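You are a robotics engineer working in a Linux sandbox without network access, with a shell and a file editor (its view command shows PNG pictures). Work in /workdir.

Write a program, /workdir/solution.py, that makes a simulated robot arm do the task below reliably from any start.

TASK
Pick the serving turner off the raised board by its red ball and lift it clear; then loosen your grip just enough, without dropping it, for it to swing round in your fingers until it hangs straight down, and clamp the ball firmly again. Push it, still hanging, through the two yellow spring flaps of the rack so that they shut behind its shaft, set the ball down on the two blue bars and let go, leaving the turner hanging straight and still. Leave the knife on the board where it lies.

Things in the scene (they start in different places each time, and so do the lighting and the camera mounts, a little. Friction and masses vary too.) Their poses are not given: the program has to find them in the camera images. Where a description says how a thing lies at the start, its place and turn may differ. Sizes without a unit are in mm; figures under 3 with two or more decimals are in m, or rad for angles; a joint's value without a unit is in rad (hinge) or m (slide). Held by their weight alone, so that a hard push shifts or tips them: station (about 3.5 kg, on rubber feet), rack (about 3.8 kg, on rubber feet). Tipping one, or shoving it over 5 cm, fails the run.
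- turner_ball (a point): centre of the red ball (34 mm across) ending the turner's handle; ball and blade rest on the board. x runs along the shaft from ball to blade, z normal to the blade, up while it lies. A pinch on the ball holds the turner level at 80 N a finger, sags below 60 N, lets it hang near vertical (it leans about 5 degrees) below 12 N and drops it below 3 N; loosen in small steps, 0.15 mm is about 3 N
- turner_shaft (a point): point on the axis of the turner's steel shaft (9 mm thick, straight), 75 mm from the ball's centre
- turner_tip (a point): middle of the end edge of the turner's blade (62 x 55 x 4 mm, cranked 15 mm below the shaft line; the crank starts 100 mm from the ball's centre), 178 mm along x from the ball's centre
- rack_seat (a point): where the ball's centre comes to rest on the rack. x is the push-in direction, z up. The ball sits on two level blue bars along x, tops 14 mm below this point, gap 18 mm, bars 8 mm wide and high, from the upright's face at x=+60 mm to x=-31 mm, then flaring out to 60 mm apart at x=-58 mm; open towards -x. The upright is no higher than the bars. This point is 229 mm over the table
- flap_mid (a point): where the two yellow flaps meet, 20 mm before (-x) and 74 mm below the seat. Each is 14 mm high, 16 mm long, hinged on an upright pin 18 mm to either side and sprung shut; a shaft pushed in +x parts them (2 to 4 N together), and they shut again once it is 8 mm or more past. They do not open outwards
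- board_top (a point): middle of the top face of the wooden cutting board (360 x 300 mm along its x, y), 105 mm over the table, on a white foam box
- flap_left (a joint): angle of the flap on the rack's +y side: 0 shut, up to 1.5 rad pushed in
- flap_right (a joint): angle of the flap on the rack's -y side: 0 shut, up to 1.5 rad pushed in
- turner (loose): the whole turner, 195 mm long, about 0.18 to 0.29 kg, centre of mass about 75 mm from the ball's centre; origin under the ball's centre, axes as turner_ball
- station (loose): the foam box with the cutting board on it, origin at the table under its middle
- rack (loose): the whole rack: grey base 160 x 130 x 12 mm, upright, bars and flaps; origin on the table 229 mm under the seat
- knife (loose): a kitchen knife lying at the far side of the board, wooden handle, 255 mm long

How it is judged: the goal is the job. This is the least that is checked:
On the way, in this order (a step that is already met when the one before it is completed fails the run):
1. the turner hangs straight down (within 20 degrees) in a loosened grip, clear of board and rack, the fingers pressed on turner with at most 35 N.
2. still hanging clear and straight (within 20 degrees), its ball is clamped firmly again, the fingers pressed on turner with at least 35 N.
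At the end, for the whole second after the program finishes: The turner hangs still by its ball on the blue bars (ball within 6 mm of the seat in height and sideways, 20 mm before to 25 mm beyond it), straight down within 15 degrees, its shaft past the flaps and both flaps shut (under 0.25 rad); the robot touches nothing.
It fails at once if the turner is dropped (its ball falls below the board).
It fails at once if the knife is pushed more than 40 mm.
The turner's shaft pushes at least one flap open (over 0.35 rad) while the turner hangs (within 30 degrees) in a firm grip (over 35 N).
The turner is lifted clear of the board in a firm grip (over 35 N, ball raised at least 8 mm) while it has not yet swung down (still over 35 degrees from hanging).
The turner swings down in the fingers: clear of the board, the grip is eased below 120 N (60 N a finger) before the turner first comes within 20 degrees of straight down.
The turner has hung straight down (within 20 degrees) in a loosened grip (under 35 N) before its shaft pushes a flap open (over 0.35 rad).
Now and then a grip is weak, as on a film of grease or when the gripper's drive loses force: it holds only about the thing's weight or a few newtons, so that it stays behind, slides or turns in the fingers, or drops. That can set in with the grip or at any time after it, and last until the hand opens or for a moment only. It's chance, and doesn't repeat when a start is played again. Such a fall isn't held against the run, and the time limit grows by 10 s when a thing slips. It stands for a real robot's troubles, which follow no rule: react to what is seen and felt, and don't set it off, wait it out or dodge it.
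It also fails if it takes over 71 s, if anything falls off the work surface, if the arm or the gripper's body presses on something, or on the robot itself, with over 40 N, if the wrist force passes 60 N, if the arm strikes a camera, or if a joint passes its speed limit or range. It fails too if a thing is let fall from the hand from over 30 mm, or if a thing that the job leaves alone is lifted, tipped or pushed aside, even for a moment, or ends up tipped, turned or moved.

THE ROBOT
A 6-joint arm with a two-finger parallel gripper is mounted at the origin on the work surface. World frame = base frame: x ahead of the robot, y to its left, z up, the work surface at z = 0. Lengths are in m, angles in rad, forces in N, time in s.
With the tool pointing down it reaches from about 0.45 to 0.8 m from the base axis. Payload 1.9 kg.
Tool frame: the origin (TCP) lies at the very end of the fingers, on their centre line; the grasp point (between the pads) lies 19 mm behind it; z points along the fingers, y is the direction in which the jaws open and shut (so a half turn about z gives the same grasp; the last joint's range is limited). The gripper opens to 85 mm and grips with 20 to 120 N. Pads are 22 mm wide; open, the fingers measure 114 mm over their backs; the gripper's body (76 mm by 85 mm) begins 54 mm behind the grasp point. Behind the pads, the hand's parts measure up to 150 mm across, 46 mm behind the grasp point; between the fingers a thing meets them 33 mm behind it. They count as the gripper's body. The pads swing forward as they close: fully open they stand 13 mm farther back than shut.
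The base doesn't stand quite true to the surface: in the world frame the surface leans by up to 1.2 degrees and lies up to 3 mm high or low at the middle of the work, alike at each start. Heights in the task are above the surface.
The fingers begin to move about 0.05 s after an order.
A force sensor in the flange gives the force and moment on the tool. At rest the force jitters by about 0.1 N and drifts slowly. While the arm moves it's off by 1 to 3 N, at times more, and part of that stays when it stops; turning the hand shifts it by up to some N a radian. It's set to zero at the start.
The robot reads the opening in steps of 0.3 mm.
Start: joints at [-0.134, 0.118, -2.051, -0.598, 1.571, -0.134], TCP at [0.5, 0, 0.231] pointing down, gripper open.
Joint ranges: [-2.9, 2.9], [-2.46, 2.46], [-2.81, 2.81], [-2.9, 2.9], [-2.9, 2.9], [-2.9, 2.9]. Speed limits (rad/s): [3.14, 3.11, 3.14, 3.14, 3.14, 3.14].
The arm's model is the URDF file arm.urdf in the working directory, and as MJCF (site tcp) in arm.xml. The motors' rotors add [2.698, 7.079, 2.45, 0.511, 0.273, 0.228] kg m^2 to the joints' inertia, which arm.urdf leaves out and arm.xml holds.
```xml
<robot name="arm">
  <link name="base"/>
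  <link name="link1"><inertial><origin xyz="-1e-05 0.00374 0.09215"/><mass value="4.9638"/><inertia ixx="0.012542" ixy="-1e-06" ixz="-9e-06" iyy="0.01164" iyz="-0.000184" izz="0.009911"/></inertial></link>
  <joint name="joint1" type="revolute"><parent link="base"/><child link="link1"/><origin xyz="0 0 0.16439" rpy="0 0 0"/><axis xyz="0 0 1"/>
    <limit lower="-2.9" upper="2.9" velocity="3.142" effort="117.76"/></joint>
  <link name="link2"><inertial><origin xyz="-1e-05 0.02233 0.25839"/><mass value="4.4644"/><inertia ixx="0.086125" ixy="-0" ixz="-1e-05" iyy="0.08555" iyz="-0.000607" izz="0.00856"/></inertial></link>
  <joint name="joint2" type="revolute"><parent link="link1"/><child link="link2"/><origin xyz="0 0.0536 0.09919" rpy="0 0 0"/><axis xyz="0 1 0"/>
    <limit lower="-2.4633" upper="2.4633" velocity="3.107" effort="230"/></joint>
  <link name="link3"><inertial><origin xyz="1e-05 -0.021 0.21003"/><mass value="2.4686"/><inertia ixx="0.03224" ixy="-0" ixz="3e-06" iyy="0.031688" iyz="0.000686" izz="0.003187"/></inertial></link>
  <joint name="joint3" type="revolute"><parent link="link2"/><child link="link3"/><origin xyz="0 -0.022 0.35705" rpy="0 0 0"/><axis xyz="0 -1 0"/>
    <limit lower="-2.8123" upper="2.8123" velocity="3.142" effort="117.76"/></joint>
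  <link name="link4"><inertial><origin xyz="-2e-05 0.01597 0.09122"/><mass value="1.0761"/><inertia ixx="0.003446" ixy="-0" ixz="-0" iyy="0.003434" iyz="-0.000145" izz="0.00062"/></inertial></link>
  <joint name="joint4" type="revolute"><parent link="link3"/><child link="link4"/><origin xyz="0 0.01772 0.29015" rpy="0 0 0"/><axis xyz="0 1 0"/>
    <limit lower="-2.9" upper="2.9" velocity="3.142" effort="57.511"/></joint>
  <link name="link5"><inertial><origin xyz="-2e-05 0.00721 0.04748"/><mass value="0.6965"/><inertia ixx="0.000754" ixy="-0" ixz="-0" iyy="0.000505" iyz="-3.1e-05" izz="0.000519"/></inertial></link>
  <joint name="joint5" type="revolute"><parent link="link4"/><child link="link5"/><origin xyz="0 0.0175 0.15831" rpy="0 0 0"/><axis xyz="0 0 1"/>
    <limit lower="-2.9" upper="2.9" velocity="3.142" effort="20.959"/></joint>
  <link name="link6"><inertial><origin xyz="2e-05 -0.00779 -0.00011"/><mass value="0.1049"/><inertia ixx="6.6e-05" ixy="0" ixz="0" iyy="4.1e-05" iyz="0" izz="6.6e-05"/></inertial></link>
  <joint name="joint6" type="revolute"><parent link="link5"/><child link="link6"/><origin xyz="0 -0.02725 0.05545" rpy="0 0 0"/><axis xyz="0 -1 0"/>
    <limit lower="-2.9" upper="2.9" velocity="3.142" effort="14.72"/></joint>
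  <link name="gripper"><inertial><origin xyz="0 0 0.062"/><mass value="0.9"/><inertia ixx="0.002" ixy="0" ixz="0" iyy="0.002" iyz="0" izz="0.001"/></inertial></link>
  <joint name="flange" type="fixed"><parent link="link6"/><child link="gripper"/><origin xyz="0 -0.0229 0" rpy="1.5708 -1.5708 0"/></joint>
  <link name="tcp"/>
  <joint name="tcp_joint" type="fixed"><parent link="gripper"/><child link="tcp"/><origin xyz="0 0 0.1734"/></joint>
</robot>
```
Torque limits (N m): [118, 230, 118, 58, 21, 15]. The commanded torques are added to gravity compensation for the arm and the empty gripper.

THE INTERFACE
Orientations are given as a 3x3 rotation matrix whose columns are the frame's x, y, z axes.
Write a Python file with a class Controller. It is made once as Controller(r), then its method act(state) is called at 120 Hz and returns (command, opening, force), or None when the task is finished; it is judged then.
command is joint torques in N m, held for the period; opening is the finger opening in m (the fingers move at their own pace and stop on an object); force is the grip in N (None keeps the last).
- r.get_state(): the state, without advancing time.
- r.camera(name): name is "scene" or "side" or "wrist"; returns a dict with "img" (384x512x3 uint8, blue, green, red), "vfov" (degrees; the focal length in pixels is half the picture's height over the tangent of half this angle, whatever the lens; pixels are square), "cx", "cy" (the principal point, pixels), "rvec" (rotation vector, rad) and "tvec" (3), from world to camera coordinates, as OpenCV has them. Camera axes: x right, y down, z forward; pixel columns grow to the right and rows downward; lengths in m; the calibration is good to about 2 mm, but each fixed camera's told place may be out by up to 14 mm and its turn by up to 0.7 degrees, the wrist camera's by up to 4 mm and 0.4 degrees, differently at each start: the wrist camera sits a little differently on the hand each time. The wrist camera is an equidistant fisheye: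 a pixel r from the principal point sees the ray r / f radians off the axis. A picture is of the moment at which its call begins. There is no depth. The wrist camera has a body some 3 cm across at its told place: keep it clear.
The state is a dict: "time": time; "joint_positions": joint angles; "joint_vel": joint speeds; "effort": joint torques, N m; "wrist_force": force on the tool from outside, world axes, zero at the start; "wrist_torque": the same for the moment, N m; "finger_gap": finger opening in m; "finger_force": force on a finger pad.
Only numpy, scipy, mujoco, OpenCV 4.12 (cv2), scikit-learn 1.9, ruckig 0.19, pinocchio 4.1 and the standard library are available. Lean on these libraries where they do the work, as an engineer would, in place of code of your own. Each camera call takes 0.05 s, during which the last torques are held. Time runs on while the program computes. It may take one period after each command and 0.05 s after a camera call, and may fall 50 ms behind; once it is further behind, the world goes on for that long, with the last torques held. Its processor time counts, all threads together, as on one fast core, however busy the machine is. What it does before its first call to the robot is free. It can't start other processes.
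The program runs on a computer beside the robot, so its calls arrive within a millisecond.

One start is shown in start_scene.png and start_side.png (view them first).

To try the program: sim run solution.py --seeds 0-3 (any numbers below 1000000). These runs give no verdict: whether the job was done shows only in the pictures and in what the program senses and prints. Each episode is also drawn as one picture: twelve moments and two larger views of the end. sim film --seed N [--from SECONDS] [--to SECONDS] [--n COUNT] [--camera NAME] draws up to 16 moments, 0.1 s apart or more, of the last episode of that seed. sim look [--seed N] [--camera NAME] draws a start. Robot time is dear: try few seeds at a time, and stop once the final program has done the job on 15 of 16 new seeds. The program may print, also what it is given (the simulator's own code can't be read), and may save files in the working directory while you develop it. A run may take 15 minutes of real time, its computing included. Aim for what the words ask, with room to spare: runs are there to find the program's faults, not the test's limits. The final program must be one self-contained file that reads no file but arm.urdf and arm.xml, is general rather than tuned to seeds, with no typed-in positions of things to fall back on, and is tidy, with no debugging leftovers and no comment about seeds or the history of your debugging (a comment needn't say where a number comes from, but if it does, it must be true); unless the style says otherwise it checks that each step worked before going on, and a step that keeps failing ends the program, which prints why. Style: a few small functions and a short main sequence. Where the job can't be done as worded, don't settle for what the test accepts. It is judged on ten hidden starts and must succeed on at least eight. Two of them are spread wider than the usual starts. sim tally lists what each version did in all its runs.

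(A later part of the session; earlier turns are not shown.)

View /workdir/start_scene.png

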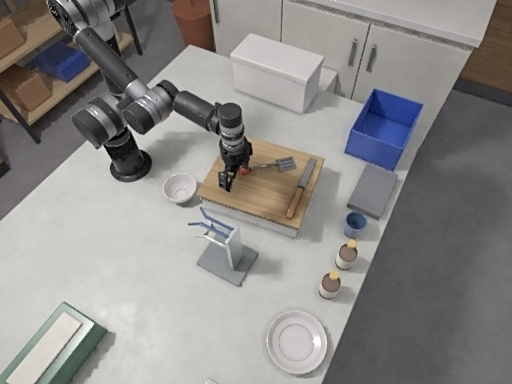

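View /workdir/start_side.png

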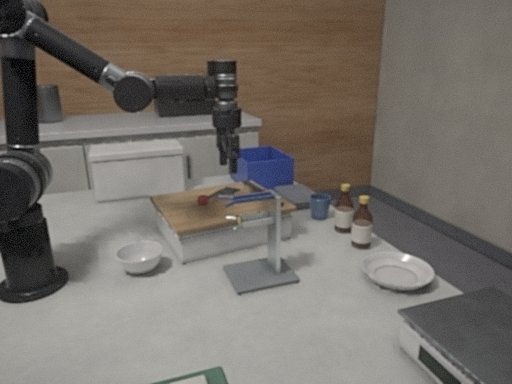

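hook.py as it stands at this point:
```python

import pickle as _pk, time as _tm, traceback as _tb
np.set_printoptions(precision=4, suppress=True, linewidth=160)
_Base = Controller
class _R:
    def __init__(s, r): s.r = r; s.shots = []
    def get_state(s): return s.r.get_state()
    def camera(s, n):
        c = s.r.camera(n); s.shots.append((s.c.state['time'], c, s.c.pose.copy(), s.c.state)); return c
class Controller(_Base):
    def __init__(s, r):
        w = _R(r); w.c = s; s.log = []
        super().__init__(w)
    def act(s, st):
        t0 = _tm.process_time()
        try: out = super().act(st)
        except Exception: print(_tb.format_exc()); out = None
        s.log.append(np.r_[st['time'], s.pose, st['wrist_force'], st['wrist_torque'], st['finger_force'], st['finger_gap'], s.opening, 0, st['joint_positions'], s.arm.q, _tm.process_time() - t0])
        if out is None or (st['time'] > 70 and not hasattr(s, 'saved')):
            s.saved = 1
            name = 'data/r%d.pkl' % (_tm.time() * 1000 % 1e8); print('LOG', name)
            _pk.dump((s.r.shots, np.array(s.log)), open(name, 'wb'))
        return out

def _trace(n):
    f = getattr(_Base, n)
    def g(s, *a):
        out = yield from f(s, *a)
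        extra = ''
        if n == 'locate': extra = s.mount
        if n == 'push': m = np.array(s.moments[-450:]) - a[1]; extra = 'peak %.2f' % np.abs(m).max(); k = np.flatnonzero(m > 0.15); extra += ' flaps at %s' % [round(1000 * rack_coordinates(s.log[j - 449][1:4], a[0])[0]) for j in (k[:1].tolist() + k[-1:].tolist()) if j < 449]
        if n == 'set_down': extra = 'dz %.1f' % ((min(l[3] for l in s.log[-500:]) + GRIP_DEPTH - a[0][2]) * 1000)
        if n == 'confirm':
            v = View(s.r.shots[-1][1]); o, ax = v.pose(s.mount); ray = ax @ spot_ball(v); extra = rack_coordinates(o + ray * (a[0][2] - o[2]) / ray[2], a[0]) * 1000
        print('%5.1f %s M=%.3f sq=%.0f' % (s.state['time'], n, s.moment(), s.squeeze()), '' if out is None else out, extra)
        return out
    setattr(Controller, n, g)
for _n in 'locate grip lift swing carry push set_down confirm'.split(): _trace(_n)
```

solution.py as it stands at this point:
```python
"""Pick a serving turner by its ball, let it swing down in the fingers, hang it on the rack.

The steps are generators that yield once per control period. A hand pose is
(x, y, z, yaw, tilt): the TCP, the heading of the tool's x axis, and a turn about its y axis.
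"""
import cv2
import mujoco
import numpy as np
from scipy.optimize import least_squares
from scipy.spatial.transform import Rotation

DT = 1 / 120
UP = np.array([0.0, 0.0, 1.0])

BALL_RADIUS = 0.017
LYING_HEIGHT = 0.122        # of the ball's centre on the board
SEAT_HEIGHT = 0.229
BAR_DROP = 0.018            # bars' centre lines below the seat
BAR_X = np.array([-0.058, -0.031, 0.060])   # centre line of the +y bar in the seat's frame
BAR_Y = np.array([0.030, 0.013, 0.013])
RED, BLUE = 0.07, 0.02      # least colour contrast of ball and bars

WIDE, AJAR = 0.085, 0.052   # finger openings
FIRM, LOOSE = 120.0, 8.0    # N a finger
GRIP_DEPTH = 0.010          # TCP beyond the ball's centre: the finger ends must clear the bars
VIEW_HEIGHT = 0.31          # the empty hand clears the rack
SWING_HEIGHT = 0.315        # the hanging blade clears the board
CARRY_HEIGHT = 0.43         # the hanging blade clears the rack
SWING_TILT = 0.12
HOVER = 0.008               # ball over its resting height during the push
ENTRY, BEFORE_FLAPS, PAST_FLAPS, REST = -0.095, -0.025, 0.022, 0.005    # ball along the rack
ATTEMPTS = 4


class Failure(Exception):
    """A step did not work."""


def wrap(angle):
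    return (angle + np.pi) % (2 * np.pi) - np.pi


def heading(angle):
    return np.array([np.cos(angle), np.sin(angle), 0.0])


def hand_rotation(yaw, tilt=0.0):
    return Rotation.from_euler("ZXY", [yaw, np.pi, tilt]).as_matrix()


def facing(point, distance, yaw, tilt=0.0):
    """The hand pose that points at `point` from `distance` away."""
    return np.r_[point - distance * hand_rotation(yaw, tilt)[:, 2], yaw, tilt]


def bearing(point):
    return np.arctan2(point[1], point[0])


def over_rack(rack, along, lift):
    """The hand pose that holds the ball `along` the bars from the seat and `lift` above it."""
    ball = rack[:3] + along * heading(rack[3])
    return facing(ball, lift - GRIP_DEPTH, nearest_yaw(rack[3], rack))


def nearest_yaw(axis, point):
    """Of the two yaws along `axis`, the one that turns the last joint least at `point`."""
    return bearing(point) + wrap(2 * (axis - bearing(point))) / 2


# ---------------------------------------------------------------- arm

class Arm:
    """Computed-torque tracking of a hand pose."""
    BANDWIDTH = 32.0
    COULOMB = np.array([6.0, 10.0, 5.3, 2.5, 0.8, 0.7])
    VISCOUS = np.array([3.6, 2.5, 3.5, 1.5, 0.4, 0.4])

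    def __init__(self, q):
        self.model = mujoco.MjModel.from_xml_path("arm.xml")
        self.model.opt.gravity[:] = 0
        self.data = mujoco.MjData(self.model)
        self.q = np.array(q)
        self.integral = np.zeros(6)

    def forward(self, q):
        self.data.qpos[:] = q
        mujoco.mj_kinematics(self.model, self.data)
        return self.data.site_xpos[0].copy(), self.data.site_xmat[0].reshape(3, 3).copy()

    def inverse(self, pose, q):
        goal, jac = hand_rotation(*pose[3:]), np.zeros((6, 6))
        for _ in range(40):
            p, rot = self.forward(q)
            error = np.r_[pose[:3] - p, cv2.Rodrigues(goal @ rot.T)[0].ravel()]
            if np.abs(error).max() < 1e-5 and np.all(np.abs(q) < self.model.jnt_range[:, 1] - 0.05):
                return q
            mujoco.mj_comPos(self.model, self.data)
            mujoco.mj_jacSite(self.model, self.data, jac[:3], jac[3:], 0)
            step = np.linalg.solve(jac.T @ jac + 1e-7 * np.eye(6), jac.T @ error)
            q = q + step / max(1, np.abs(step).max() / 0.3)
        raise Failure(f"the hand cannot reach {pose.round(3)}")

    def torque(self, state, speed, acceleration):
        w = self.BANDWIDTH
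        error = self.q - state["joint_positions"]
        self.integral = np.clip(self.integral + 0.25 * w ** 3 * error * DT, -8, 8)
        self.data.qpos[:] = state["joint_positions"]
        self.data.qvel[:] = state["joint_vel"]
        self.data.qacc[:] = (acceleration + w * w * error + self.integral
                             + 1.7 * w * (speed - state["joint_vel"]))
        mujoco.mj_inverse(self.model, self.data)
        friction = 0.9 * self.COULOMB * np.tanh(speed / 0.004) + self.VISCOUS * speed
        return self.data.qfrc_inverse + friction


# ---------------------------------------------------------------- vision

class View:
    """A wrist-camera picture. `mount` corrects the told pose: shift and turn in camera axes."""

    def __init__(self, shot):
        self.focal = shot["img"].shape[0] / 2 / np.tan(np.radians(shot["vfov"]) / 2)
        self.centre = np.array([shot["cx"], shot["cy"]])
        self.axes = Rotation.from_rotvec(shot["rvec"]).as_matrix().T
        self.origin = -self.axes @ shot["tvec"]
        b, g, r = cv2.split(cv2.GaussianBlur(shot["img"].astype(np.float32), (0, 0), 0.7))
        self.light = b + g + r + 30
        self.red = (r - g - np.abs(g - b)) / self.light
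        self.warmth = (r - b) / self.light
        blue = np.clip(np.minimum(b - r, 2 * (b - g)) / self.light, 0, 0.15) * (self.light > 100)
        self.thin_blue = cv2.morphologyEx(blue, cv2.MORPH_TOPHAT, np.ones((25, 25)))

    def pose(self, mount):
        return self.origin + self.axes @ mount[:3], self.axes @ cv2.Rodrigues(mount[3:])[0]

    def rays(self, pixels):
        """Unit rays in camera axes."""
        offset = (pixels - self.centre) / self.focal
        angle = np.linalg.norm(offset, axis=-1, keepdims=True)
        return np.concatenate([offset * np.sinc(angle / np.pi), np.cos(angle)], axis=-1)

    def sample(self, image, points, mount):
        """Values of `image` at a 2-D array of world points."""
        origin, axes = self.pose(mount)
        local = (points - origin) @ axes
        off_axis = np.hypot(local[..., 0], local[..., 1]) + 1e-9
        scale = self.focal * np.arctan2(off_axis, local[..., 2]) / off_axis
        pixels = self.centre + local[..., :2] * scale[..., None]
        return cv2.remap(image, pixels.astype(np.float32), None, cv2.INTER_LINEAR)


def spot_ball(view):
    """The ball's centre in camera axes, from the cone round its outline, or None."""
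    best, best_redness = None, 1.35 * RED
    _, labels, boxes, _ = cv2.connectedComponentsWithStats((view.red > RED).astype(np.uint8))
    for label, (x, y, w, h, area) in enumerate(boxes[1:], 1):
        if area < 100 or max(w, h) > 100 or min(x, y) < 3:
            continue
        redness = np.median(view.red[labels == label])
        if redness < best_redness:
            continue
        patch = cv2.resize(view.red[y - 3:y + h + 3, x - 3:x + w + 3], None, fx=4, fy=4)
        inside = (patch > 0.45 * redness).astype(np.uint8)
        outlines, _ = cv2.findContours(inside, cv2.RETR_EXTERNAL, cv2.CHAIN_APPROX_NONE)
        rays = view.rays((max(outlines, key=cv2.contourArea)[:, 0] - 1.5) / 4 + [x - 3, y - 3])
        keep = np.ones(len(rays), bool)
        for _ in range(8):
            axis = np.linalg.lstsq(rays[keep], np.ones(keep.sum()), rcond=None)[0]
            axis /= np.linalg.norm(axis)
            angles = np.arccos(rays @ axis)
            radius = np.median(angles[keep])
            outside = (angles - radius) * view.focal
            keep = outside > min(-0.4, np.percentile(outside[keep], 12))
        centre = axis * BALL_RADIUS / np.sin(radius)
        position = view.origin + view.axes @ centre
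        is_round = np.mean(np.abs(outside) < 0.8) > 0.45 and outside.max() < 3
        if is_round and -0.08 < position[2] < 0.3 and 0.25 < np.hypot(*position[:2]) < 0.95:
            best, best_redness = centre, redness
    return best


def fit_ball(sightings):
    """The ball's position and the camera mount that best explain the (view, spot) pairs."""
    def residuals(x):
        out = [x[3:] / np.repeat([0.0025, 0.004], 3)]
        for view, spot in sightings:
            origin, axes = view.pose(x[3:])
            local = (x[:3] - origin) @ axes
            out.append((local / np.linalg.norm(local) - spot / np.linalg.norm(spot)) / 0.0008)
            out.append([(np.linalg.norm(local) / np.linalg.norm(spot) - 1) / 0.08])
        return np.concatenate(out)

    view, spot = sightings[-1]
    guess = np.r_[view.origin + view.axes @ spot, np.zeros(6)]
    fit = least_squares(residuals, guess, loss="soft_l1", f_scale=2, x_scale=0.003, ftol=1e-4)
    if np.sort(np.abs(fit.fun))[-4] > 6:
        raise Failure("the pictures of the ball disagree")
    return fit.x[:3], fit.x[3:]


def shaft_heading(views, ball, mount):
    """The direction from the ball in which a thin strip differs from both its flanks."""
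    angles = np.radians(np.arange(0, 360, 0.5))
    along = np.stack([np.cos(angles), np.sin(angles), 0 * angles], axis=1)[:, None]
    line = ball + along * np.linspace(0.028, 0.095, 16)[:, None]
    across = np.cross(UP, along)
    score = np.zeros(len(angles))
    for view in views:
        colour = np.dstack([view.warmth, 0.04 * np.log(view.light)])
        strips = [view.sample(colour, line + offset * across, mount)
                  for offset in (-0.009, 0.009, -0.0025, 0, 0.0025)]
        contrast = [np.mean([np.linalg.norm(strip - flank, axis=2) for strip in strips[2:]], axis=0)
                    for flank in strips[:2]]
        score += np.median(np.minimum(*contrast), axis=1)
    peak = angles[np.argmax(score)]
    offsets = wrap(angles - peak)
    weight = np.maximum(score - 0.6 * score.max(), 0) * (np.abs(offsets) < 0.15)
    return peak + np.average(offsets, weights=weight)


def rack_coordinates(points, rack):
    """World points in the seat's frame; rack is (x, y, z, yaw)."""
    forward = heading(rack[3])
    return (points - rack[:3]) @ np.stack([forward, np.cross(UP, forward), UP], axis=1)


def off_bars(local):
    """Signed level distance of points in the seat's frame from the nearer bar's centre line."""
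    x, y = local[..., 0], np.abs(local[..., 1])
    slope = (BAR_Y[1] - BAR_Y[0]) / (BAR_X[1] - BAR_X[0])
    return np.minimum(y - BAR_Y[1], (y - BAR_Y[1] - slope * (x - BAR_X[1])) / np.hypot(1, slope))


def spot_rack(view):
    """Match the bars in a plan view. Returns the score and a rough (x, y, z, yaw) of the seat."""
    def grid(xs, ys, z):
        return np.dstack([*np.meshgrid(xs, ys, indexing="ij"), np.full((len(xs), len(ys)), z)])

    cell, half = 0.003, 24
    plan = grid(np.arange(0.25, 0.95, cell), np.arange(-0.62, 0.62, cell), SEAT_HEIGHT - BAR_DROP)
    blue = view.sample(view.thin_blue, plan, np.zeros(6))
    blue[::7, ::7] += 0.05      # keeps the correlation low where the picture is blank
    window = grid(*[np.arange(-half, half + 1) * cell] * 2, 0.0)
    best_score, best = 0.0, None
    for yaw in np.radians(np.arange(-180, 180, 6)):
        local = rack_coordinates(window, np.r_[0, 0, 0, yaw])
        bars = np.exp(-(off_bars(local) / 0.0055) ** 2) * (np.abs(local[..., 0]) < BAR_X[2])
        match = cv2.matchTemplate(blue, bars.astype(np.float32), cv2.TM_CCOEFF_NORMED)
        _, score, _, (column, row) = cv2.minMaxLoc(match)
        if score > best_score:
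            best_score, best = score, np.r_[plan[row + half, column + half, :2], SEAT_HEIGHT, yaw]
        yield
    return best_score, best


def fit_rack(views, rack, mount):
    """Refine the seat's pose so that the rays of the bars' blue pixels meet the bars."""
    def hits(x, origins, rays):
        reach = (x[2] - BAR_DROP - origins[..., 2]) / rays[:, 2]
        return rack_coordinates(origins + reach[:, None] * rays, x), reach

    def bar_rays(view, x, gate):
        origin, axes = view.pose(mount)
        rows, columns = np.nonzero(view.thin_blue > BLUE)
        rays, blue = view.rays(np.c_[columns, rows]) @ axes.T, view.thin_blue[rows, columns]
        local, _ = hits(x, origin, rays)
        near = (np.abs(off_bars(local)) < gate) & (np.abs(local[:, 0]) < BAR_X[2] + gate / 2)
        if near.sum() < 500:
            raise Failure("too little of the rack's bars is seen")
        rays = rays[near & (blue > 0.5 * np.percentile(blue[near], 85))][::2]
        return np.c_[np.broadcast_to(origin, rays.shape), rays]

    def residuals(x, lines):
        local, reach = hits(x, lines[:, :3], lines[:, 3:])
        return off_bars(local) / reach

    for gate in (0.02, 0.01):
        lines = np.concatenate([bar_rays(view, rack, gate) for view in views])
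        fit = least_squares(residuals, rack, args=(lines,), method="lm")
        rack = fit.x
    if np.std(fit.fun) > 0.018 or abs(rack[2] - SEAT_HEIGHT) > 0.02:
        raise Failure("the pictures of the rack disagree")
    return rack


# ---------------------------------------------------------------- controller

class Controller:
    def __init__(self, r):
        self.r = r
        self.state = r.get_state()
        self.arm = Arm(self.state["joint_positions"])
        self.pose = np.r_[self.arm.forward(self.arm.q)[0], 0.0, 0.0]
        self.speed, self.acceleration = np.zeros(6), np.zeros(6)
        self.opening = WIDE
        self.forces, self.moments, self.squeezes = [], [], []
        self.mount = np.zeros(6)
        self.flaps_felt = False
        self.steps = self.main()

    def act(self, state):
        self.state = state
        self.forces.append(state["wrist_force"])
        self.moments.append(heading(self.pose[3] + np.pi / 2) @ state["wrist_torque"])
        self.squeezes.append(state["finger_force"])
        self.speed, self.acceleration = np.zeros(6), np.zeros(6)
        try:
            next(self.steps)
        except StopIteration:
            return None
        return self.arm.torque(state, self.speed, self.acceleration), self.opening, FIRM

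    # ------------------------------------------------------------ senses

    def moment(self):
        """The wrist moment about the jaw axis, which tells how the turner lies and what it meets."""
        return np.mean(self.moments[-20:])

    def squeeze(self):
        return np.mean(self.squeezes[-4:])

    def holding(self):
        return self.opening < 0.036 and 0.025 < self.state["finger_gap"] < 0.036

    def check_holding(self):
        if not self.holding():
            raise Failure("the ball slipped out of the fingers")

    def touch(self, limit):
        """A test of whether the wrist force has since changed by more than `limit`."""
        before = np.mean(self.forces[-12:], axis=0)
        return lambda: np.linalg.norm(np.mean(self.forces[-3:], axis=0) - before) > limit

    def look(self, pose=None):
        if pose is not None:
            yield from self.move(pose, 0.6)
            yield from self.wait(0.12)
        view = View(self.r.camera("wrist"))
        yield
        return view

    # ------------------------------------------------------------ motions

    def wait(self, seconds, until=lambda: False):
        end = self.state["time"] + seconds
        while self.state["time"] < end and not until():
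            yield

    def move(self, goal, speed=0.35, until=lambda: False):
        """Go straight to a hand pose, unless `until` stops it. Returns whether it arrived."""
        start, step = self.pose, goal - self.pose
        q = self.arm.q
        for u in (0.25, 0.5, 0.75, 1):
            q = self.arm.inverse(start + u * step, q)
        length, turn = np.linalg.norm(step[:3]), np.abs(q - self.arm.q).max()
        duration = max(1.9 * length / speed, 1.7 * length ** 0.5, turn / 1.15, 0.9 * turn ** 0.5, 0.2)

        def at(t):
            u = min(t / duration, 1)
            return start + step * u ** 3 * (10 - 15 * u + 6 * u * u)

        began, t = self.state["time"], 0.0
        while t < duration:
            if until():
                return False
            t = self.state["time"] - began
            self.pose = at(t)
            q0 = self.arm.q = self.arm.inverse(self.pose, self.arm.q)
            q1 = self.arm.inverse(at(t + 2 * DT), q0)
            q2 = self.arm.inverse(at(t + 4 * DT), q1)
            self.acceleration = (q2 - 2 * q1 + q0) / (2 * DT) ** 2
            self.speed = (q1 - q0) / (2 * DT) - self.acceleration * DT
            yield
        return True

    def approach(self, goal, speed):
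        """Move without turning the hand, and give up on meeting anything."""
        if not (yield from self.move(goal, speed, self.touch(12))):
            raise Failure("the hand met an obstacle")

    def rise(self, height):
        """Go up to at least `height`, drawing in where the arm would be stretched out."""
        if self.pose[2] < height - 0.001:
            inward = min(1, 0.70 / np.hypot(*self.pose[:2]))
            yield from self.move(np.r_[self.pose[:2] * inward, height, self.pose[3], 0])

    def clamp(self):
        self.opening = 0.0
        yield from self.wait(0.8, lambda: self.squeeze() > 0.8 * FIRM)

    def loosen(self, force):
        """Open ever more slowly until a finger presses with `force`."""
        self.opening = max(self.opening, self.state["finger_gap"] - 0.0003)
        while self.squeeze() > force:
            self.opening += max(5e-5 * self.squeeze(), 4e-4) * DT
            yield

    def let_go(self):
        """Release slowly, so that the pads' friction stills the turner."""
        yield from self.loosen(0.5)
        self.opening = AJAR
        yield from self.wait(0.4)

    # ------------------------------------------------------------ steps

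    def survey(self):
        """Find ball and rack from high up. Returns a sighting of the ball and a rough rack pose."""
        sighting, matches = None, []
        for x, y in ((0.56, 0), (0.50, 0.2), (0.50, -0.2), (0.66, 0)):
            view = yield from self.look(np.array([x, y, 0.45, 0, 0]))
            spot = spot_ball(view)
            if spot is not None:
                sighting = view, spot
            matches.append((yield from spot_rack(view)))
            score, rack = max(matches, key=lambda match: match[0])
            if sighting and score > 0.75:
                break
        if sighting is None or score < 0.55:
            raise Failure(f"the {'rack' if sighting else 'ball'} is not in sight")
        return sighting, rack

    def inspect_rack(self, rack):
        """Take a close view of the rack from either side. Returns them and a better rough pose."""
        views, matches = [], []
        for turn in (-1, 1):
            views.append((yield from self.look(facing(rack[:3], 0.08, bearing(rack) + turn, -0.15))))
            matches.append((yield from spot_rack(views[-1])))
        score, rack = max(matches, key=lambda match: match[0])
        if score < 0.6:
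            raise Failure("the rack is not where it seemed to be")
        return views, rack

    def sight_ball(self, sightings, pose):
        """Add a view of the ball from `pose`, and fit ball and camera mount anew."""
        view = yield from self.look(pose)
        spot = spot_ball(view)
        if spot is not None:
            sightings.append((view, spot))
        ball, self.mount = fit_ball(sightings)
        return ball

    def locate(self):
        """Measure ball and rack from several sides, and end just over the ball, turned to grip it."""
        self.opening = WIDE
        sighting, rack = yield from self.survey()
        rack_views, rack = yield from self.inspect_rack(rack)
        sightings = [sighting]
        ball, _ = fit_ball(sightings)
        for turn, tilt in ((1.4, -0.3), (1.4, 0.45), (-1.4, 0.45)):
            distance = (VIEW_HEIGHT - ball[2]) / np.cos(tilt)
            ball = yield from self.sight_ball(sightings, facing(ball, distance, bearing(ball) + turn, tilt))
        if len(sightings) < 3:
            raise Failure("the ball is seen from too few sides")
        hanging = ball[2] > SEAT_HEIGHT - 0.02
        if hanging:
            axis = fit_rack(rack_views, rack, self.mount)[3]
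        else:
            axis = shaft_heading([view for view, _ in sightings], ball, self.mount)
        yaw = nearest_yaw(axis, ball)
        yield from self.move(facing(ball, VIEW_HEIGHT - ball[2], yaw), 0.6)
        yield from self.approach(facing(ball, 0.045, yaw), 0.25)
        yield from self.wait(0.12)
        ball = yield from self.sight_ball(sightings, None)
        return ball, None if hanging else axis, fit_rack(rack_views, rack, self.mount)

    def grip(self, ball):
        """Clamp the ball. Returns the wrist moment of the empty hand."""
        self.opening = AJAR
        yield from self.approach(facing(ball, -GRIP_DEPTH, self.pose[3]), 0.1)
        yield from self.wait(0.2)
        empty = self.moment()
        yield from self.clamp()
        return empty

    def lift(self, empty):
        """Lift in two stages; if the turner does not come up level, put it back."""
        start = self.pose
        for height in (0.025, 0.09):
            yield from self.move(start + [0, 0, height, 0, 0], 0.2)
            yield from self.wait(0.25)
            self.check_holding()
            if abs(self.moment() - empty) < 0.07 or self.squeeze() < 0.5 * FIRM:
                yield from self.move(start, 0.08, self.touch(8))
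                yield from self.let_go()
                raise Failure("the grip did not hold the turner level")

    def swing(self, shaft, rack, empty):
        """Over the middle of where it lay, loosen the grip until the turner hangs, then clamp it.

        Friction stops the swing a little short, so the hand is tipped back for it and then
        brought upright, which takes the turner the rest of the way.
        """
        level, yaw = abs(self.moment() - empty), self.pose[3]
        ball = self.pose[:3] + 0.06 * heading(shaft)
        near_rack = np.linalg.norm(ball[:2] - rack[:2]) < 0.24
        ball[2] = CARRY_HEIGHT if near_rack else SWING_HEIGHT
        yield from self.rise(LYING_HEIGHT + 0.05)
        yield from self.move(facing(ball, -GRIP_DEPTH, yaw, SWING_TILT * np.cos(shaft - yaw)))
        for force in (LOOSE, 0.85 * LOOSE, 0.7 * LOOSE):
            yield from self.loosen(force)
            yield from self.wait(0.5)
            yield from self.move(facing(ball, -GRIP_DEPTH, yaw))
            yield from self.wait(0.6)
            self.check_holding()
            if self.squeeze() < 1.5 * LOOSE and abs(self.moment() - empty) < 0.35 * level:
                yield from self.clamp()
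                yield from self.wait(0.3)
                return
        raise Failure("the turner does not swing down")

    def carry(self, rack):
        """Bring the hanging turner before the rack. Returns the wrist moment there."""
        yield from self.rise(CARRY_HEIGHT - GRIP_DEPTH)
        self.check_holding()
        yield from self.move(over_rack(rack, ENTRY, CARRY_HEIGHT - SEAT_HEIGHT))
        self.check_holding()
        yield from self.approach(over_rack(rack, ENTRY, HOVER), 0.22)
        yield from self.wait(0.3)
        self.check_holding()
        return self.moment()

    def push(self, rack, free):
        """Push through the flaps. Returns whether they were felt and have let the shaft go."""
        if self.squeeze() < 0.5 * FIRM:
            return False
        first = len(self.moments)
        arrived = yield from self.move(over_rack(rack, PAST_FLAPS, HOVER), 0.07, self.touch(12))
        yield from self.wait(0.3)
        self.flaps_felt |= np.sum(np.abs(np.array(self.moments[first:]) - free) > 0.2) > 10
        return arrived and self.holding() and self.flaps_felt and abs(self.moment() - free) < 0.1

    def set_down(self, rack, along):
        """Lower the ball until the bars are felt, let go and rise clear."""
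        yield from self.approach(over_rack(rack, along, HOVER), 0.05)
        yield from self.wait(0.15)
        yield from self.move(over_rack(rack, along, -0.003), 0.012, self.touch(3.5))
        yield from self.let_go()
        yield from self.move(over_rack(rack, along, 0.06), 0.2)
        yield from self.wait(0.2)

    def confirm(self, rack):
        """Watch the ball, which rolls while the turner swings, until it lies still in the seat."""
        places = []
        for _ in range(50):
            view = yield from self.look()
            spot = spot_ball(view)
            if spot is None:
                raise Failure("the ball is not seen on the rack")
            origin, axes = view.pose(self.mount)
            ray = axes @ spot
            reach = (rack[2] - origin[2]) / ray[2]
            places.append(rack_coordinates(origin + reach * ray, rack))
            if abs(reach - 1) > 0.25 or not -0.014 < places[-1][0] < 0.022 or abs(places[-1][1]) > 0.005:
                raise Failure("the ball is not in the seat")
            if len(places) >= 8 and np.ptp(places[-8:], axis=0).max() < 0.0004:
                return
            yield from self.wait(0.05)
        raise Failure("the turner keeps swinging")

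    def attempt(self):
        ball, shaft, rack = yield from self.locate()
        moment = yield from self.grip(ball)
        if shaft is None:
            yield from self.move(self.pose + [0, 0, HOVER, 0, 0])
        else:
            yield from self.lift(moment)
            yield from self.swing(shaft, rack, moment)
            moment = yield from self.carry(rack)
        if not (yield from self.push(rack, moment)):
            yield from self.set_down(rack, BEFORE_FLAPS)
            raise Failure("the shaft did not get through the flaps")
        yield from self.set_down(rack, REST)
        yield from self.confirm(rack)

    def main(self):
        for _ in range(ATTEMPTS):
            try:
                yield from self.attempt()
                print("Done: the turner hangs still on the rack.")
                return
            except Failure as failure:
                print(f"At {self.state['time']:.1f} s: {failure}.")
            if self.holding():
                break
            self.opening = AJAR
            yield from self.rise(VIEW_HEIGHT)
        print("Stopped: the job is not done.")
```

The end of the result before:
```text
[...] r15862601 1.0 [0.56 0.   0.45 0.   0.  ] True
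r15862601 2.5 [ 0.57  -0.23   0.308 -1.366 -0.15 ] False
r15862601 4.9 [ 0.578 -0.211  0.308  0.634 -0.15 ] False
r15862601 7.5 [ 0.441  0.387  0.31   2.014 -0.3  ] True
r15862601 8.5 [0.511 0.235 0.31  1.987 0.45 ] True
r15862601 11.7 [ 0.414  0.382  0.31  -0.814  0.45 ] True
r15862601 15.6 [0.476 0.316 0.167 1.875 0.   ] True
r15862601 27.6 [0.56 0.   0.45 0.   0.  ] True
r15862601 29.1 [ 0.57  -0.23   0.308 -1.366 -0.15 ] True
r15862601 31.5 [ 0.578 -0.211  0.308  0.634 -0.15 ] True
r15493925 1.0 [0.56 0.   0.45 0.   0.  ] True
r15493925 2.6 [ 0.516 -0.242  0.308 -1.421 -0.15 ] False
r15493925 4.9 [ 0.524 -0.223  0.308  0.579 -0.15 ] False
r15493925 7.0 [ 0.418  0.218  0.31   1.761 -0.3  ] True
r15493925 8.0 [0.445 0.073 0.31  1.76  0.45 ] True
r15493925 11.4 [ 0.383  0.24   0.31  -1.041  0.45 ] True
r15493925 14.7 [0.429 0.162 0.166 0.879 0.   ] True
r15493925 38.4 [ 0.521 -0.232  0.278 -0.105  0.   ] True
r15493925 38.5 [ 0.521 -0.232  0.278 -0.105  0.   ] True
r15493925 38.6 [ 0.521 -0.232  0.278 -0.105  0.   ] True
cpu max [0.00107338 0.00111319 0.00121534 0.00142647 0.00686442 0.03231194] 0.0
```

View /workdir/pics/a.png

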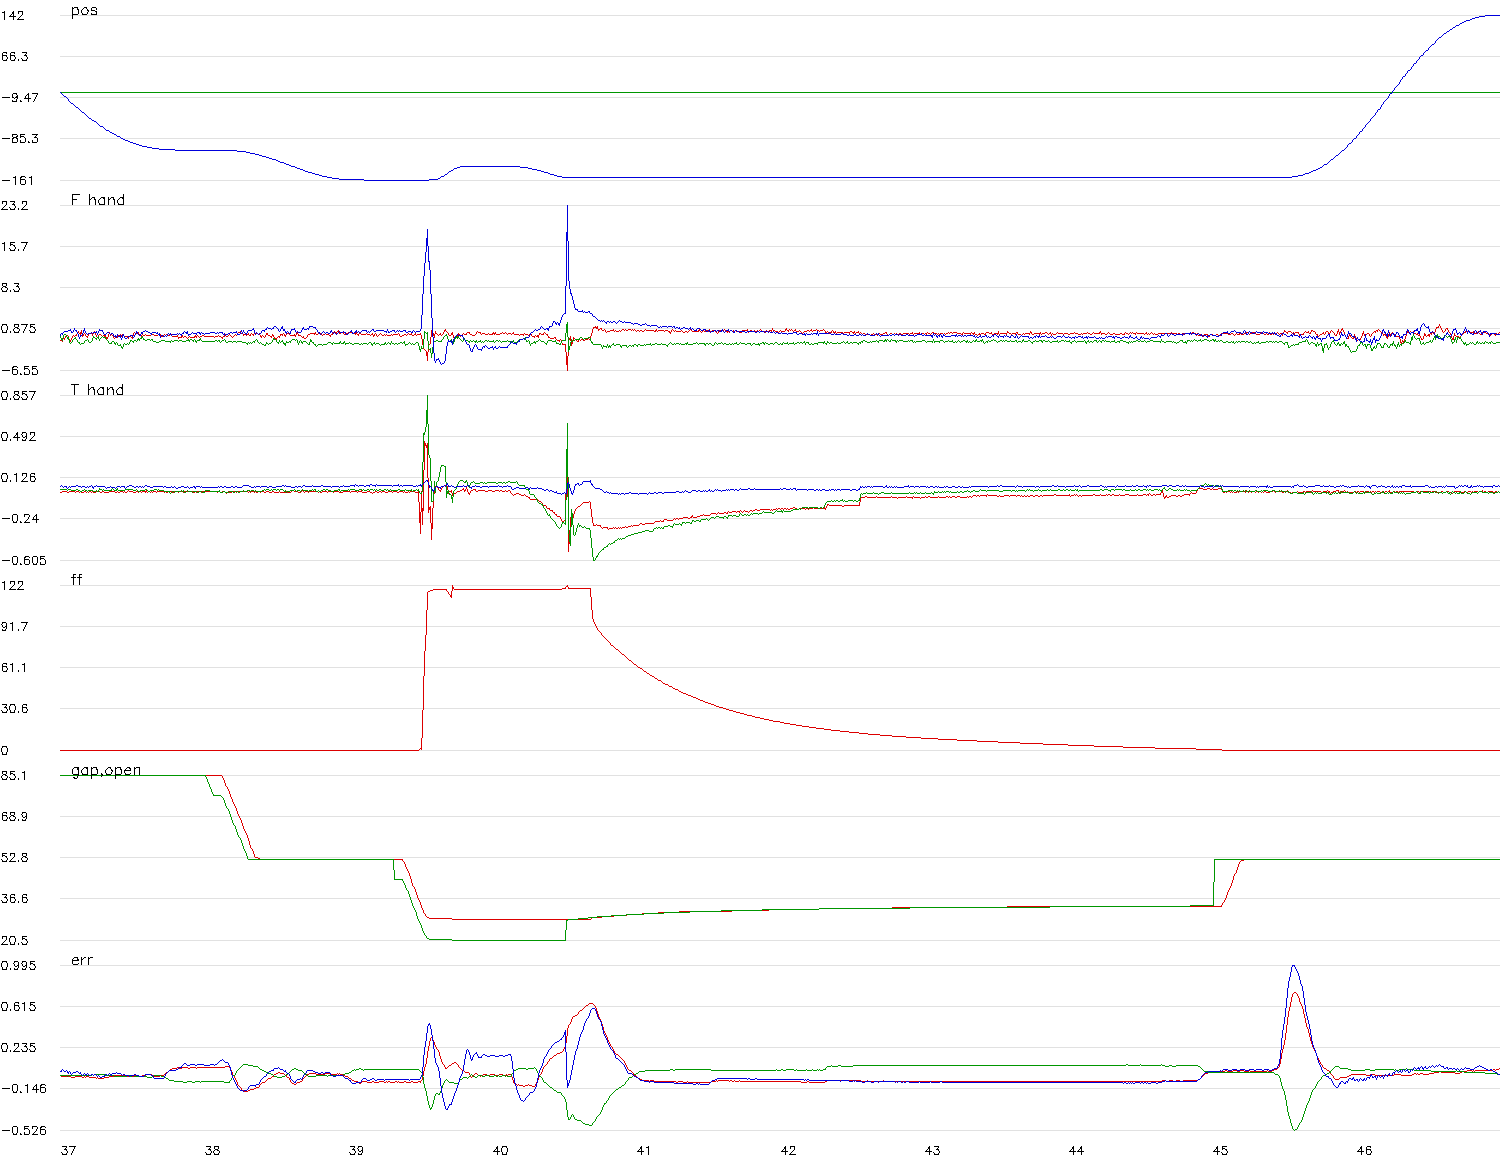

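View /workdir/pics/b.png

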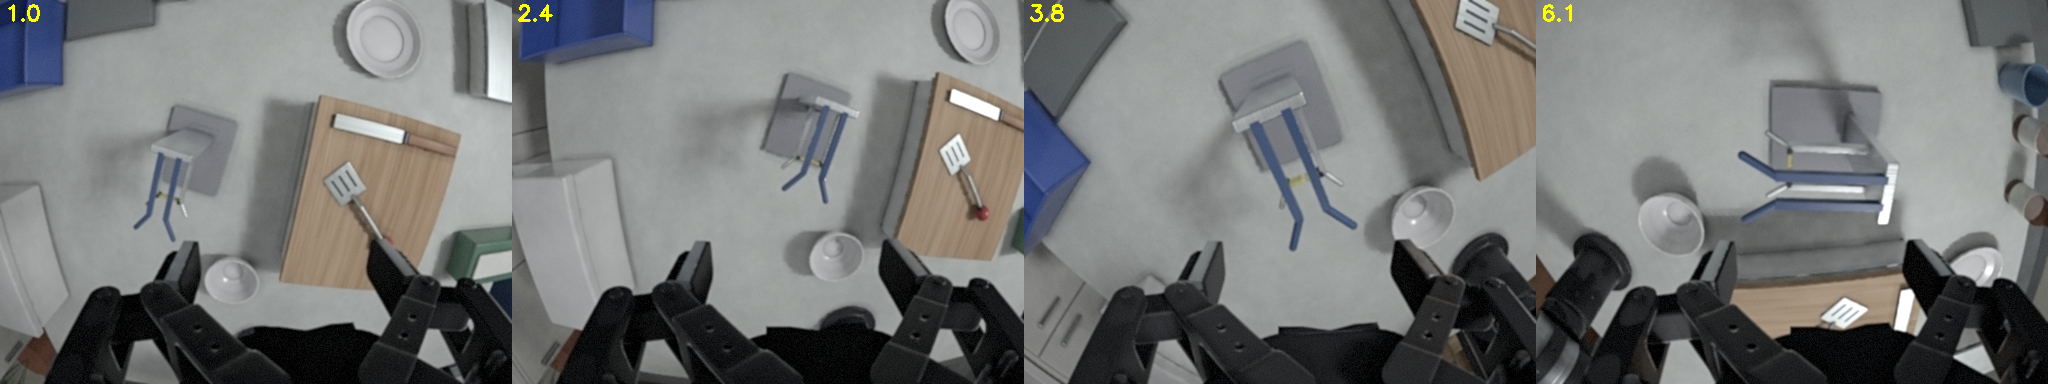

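```bash
cd /workdir; python3 - <<'EOF'
s=open('solution.py').read()
def between(a,b,new):
    global s
    i=s.index(a); j=s.index(b,i); s=s[:i]+new+s[j:]
s=s.replace('''def fit_ball(sightings):
    """The ball's position and the camera mount that best explain the (view, spot) pairs."""
    def residuals(x):
        out = [x[3:] / np.repeat([0.0025, 0.004], 3)]
''','''def ball_at_height(view, height, mount):
    """The ball's position from one view, given its height."""
    spot = spot_ball(view)
    if spot is not None:
        origin, axes = view.pose(mount)
        ray = axes @ spot
        reach = (height - origin[2]) / ray[2]
        if abs(reach - 1) < 0.25:
            return origin + reach * ray
    raise Failure("the ball is not seen where it should be")


def fit_ball(sightings, mount=None):
    """The ball's position and the camera mount, if not given, from (view, spot) pairs."""
    prior, slack = (np.zeros(6), 1.0) if mount is None else (mount, 0.02)

    def residuals(x):
        out = [(x[3:] - prior) / np.repeat([0.0025, 0.004], 3) / slack]
''').replace("view.axes @ spot, np.zeros(6)]","view.axes @ spot, prior]")
between("    def sight_ball","    def grip",'''    def sight_ball(self, sightings, mount, pose=None):
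        """Add a view of the ball, and fit its position anew."""
        view = yield from self.look(pose)
        spot = spot_ball(view)
        if spot is not None:
            sightings.append((view, spot))
        ball, self.mount = fit_ball(sightings, mount)
        return ball

    def locate_ball(self, sighting, mount):
        """Measure the ball from several sides, and end just over it, turned to grip it.

        Without a known `mount`, one more view, from the opposite side, calibrates the camera.
        Returns the ball and the heading of the shaft, which is None if the turner is on the rack.
        """
        sightings = [sighting]
        ball, _ = fit_ball(sightings, mount)
        sides = [(1.4, -0.3), (1.4, 0.45), (-1.4, 0.45)] if mount is None else [(0.6, -0.3), (0.6, 0.45)]
        for turn, tilt in sides:
            pose = facing(ball, (VIEW_HEIGHT - ball[2]) / np.cos(tilt), bearing(ball) + turn, tilt)
            ball = yield from self.sight_ball(sightings, mount, pose)
        if len(sightings) < len(sides):
            raise Failure("the ball is seen from too few sides")
        on_rack = ball[2] > SEAT_HEIGHT - 0.02
        shaft = None if on_rack else shaft_heading([view for view, _ in sightings], ball, self.mount)
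        yaw = nearest_yaw(self.rack[3] if on_rack else shaft, ball)
        yield from self.move(facing(ball, VIEW_HEIGHT - ball[2], yaw), 0.6)
        yield from self.approach(facing(ball, CLOSE_UP, yaw), 0.25)
        return (yield from self.sight_ball(sightings, mount)), shaft

    def locate(self):
        """Find the turner, and measure the rack unless it still stands where it was measured."""
        self.opening = WIDE
        sighting, rack = yield from self.survey()
        if self.measured and np.linalg.norm(rack[:2] - self.rack[:2]) < 0.012 \\
                and abs(wrap(rack[3] - self.rack[3])) < 0.12:
            return (yield from self.locate_ball(sighting, self.mount))
        self.measured = False
        views, self.rack = yield from self.inspect_rack(rack)
        turner = yield from self.locate_ball(sighting, None)
        self.rack, self.measured = fit_rack(views, self.rack, self.mount), True
        return turner

''')
between("    def lift","    def swing",'''    def lift(self, empty):
        """Lift in two stages. Returns whether the turner came up level; if not, it is put back."""
        start = self.pose
        for height in (0.025, 0.09):
            yield from self.move(start + [0, 0, height, 0, 0], 0.2)
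            yield from self.wait(0.25)
            level = abs(self.moment() - empty) > 0.07
            if not (self.holding() and level and self.squeeze() > 0.5 * FIRM):
                if self.holding():
                    yield from self.move(start, 0.06, self.touch(6))
                self.opening = AJAR
                yield from self.wait(0.4)
                return False
        return True

    def pick(self, ball):
        """Grip and lift, with a new grip after a slip. Returns the wrist moment of the empty hand."""
        for _ in range(3):
            empty = yield from self.grip(ball)
            if (yield from self.lift(empty)):
                return empty
            print(f"At {self.state['time']:.1f} s: the turner did not come up level.")
            view = yield from self.look(facing(ball, CLOSE_UP, self.pose[3]))
            before, ball = ball, ball_at_height(view, ball[2], self.mount)
            if np.linalg.norm(ball - before) > 0.01:
                raise Failure("the turner has shifted")
        raise Failure("the grip does not hold")

''')
between("    def look","    # ------------------------------------------------------------ motions",'''    def look(self, pose=None):
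        if pose is not None:
            yield from self.move(pose, 0.6)
        yield from self.wait(0.1)
        view = View(self.r.camera("wrist"))
        yield
        return view

''')
between("    def loosen","    # ------------------------------------------------------------ steps",'''    def loosen(self, force, pace):
        """Open ever more slowly, at `pace` m/s per N of grip, until a finger presses with `force`."""
        self.opening = max(self.opening, self.state["finger_gap"] - 0.0003)
        while self.squeeze() > force:
            self.opening += max(pace * self.squeeze(), 4e-4) * DT
            yield

''')
s=s.replace("self.loosen(force)","self.loosen(force, 5e-5)")
between("    def set_down","    def attempt",'''    def set_down(self, along):
        """Lower the ball onto the bars and let go slowly, so that the pads still the turner."""
        yield from self.approach(over_rack(self.rack, along, HOVER), 0.05)
        yield from self.wait(0.15)
        yield from self.move(over_rack(self.rack, along, -0.003), 0.012, self.touch(3.5))
        yield from self.loosen(0.5, 9e-5)
        self.opening = AJAR
        yield from self.wait(0.4)
        yield from self.move(over_rack(self.rack, along, 0.06), 0.2)

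    def confirm(self):
        """Watch the ball, which rolls while the turner swings, until it lies still in the seat."""
        places = []
        for _ in range(40):
            ball = ball_at_height((yield from self.look()), self.rack[2], self.mount)
            places.append(rack_coordinates(ball, self.rack))
            if len(places) >= 6 and np.ptp(places[-6:], axis=0).max() < 0.0004:
                along, sideways, _ = places[-1]
                if -0.014 < along < 0.022 and abs(sideways) < 0.005:
                    return
                raise Failure("the ball is not in the seat")
        raise Failure("the turner keeps swinging")

''')
s=s[:s.index("    def attempt")]+'''    def attempt(self):
        yield from self.rise(VIEW_HEIGHT)
        ball, shaft = yield from self.locate()
        if shaft is None:
            free = yield from self.grip(ball)
            yield from self.move(self.pose + [0, 0, HOVER, 0, 0])
            yield from self.wait(0.3)
        else:
            empty = yield from self.pick(ball)
            yield from self.swing(shaft, empty)
            free = yield from self.carry()
        if not (yield from self.push(free)):
            yield from self.set_down(BEFORE_FLAPS)
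            raise Failure("the shaft did not get through the flaps")
        yield from self.set_down(REST)
        yield from self.confirm()

    def main(self):
        for _ in range(ATTEMPTS):
            try:
                yield from self.attempt()
                print("Done: the turner hangs still on the rack.")
                return
            except Failure as failure:
                print(f"At {self.state['time']:.1f} s: {failure}.")
            if self.holding():
                break
            self.opening = AJAR
        print("Stopped: the job is not done.")
'''
i=s.index("    def swing"); j=s.index("    def set_down")
mid=s[i:j].replace("shaft, rack, empty","shaft, empty").replace("carry(self, rack)","carry(self)").replace("push(self, rack, free)","push(self, free)").replace("over_rack(rack,","over_rack(self.rack,").replace("- rack[:2]","- self.rack[:2]")
s=s[:i]+mid+s[j:]
s=s.replace("        self.flaps_felt = False\n","        self.rack, self.measured, self.flaps_felt = None, False, False\n")
s=s.replace("VIEW_HEIGHT = 0.31 ","CLOSE_UP = 0.045            # TCP over the ball for the last look\nVIEW_HEIGHT = 0.31 ")
open('solution.py','w').write(s)
h=open('hook.py').read()
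h=h.replace("- a[1];","- a[0];").replace("a[0])[0])","s.rack)[0])").replace("a[0][2]","s.rack[2]").replace("ray[2], a[0])","ray[2], s.rack)").replace("extra = s.mount","extra = s.rack")
open('hook.py','w').write(h)
EOF
mk(){ (cat solution.py hook.py; echo "STEP,KIND,DELAY='$2','$3',$4"; cat inj.py) > fault_$1.py; }
mk a clamp slack 0; mk b push slack 0; mk c swing drop 3.3
sim run fault_a.py --seeds 15; sim run fault_b.py --seeds 16;  sim run fault_c.py --seeds 17
```

```text
seed 15: ran (41.98 s)
  peaks (forces smoothed over 0.04 s; joint_speed as a share of its limit): {'wrist_N': 12.75, 'joint_speed': 0.69}
  printed:
     13.9 locate M=0.065 sq=0 (array([0.4428, 0.2306, 0.1216]), np.float64(5.354422139493462)) [ 0.5413 -0.2589  0.2286 -0.1267]
     15.4 grip M=0.065 sq=119 0.06242442669931686 
     17.1 lift M=0.060 sq=0 False 
    At 17.1 s: the turner did not come up level.
     19.2 grip M=0.171 sq=100 0.062216729395565974 
     20.7 lift M=0.217 sq=119 True 
     25.6 swing M=0.063 sq=119  
     30.6 carry M=-0.028 sq=119 -0.028245765042318238 
     34.1 push M=-0.033 sq=119 True peak 0.53 flaps at [-24, -8]
     39.7 set_down M=0.007 sq=0  dz 1.3
     40.7 confirm M=0.001 sq=0  [ 1.9598  0.2488 -0.    ]
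    Done: the turner hangs still on the rack.
    LOG data/r15999040.pkl
seed 15 drawn, picture: /workdir/pics/film_22_15.png
1 run
seed 16: ran (54.72 s)
  peaks (forces smoothed over 0.04 s; joint_speed as a share of its limit): {'wrist_N': 12.71, 'joint_speed': 0.69}
  printed:
     15.3 locate M=-0.228 sq=0 (array([ 0.5802, -0.158 ,  0.1227]), np.float64(4.416555046686144)) [0.6091 0.2327 0.2316 0.2822]
     16.8 grip M=-0.294 sq=99 -0.2332180145126447 
     18.2 lift M=-0.422 sq=119 True 
     23.1 swing M=-0.232 sq=119  
     28.1 carry M=-0.043 sq=119 -0.042903925392570486 
     31.6 push M=0.209 sq=119 False peak 0.27 flaps at [-15]
     37.5 set_down M=-0.069 sq=0  dz 1.2
    At 37.5 s: the shaft did not get through the flaps.
     43.1 locate M=-0.054 sq=0 (array([0.5888, 0.2262, 0.2299]), None) [0.6091 0.2327 0.2316 0.2822]
     44.6 grip M=-0.009 sq=99 -0.05594027995972097 
     46.6 push M=-0.041 sq=119 True peak 0.53 flaps at [-21, -5]
     52.5 set_down M=-0.072 sq=0  dz -0.6
     53.4 confirm M=-0.066 sq=0  [ 5.2371 -0.3816 -0.    ]
    Done: the turner hangs still on the rack.
    LOG data/r16054831.pkl
seed 16 drawn, picture: /workdir/pics/film_23_16.png
1 run
seed 17: ran (29.6 s)
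  peaks (forces smoothed over 0.04 s; joint_speed as a share of its limit): {'wrist_N': 12.95, 'joint_speed': 0.7}
  printed:
     15.5 locate M=-0.141 sq=0 (array([0.5045, 0.0139, 0.1227]), np.float64(1.471633056382604)) [ 0.4073 -0.2653  0.2274  0.0941]
     17.0 grip M=-0.076 sq=98 -0.14302086397530392 
     18.4 lift M=0.029 sq=119 True 
     24.1 swing M=-0.157 sq=0  
    At 24.7 s: the ball slipped out of the fingers.
    At 26.6 s: the hand cannot reach [ 0.451  0.621  0.31   1.455 -0.3  ].
    At 27.4 s: the hand cannot reach [ 0.451  0.621  0.31   1.455 -0.3  ].
    At 28.3 s: the hand cannot reach [ 0.45   0.623  0.31   1.457 -0.3  ].
    Stopped: the job is not done.
    LOG data/r16087821.pkl
seed 17 drawn, picture: /workdir/pics/film_24_17.png
1 run
```

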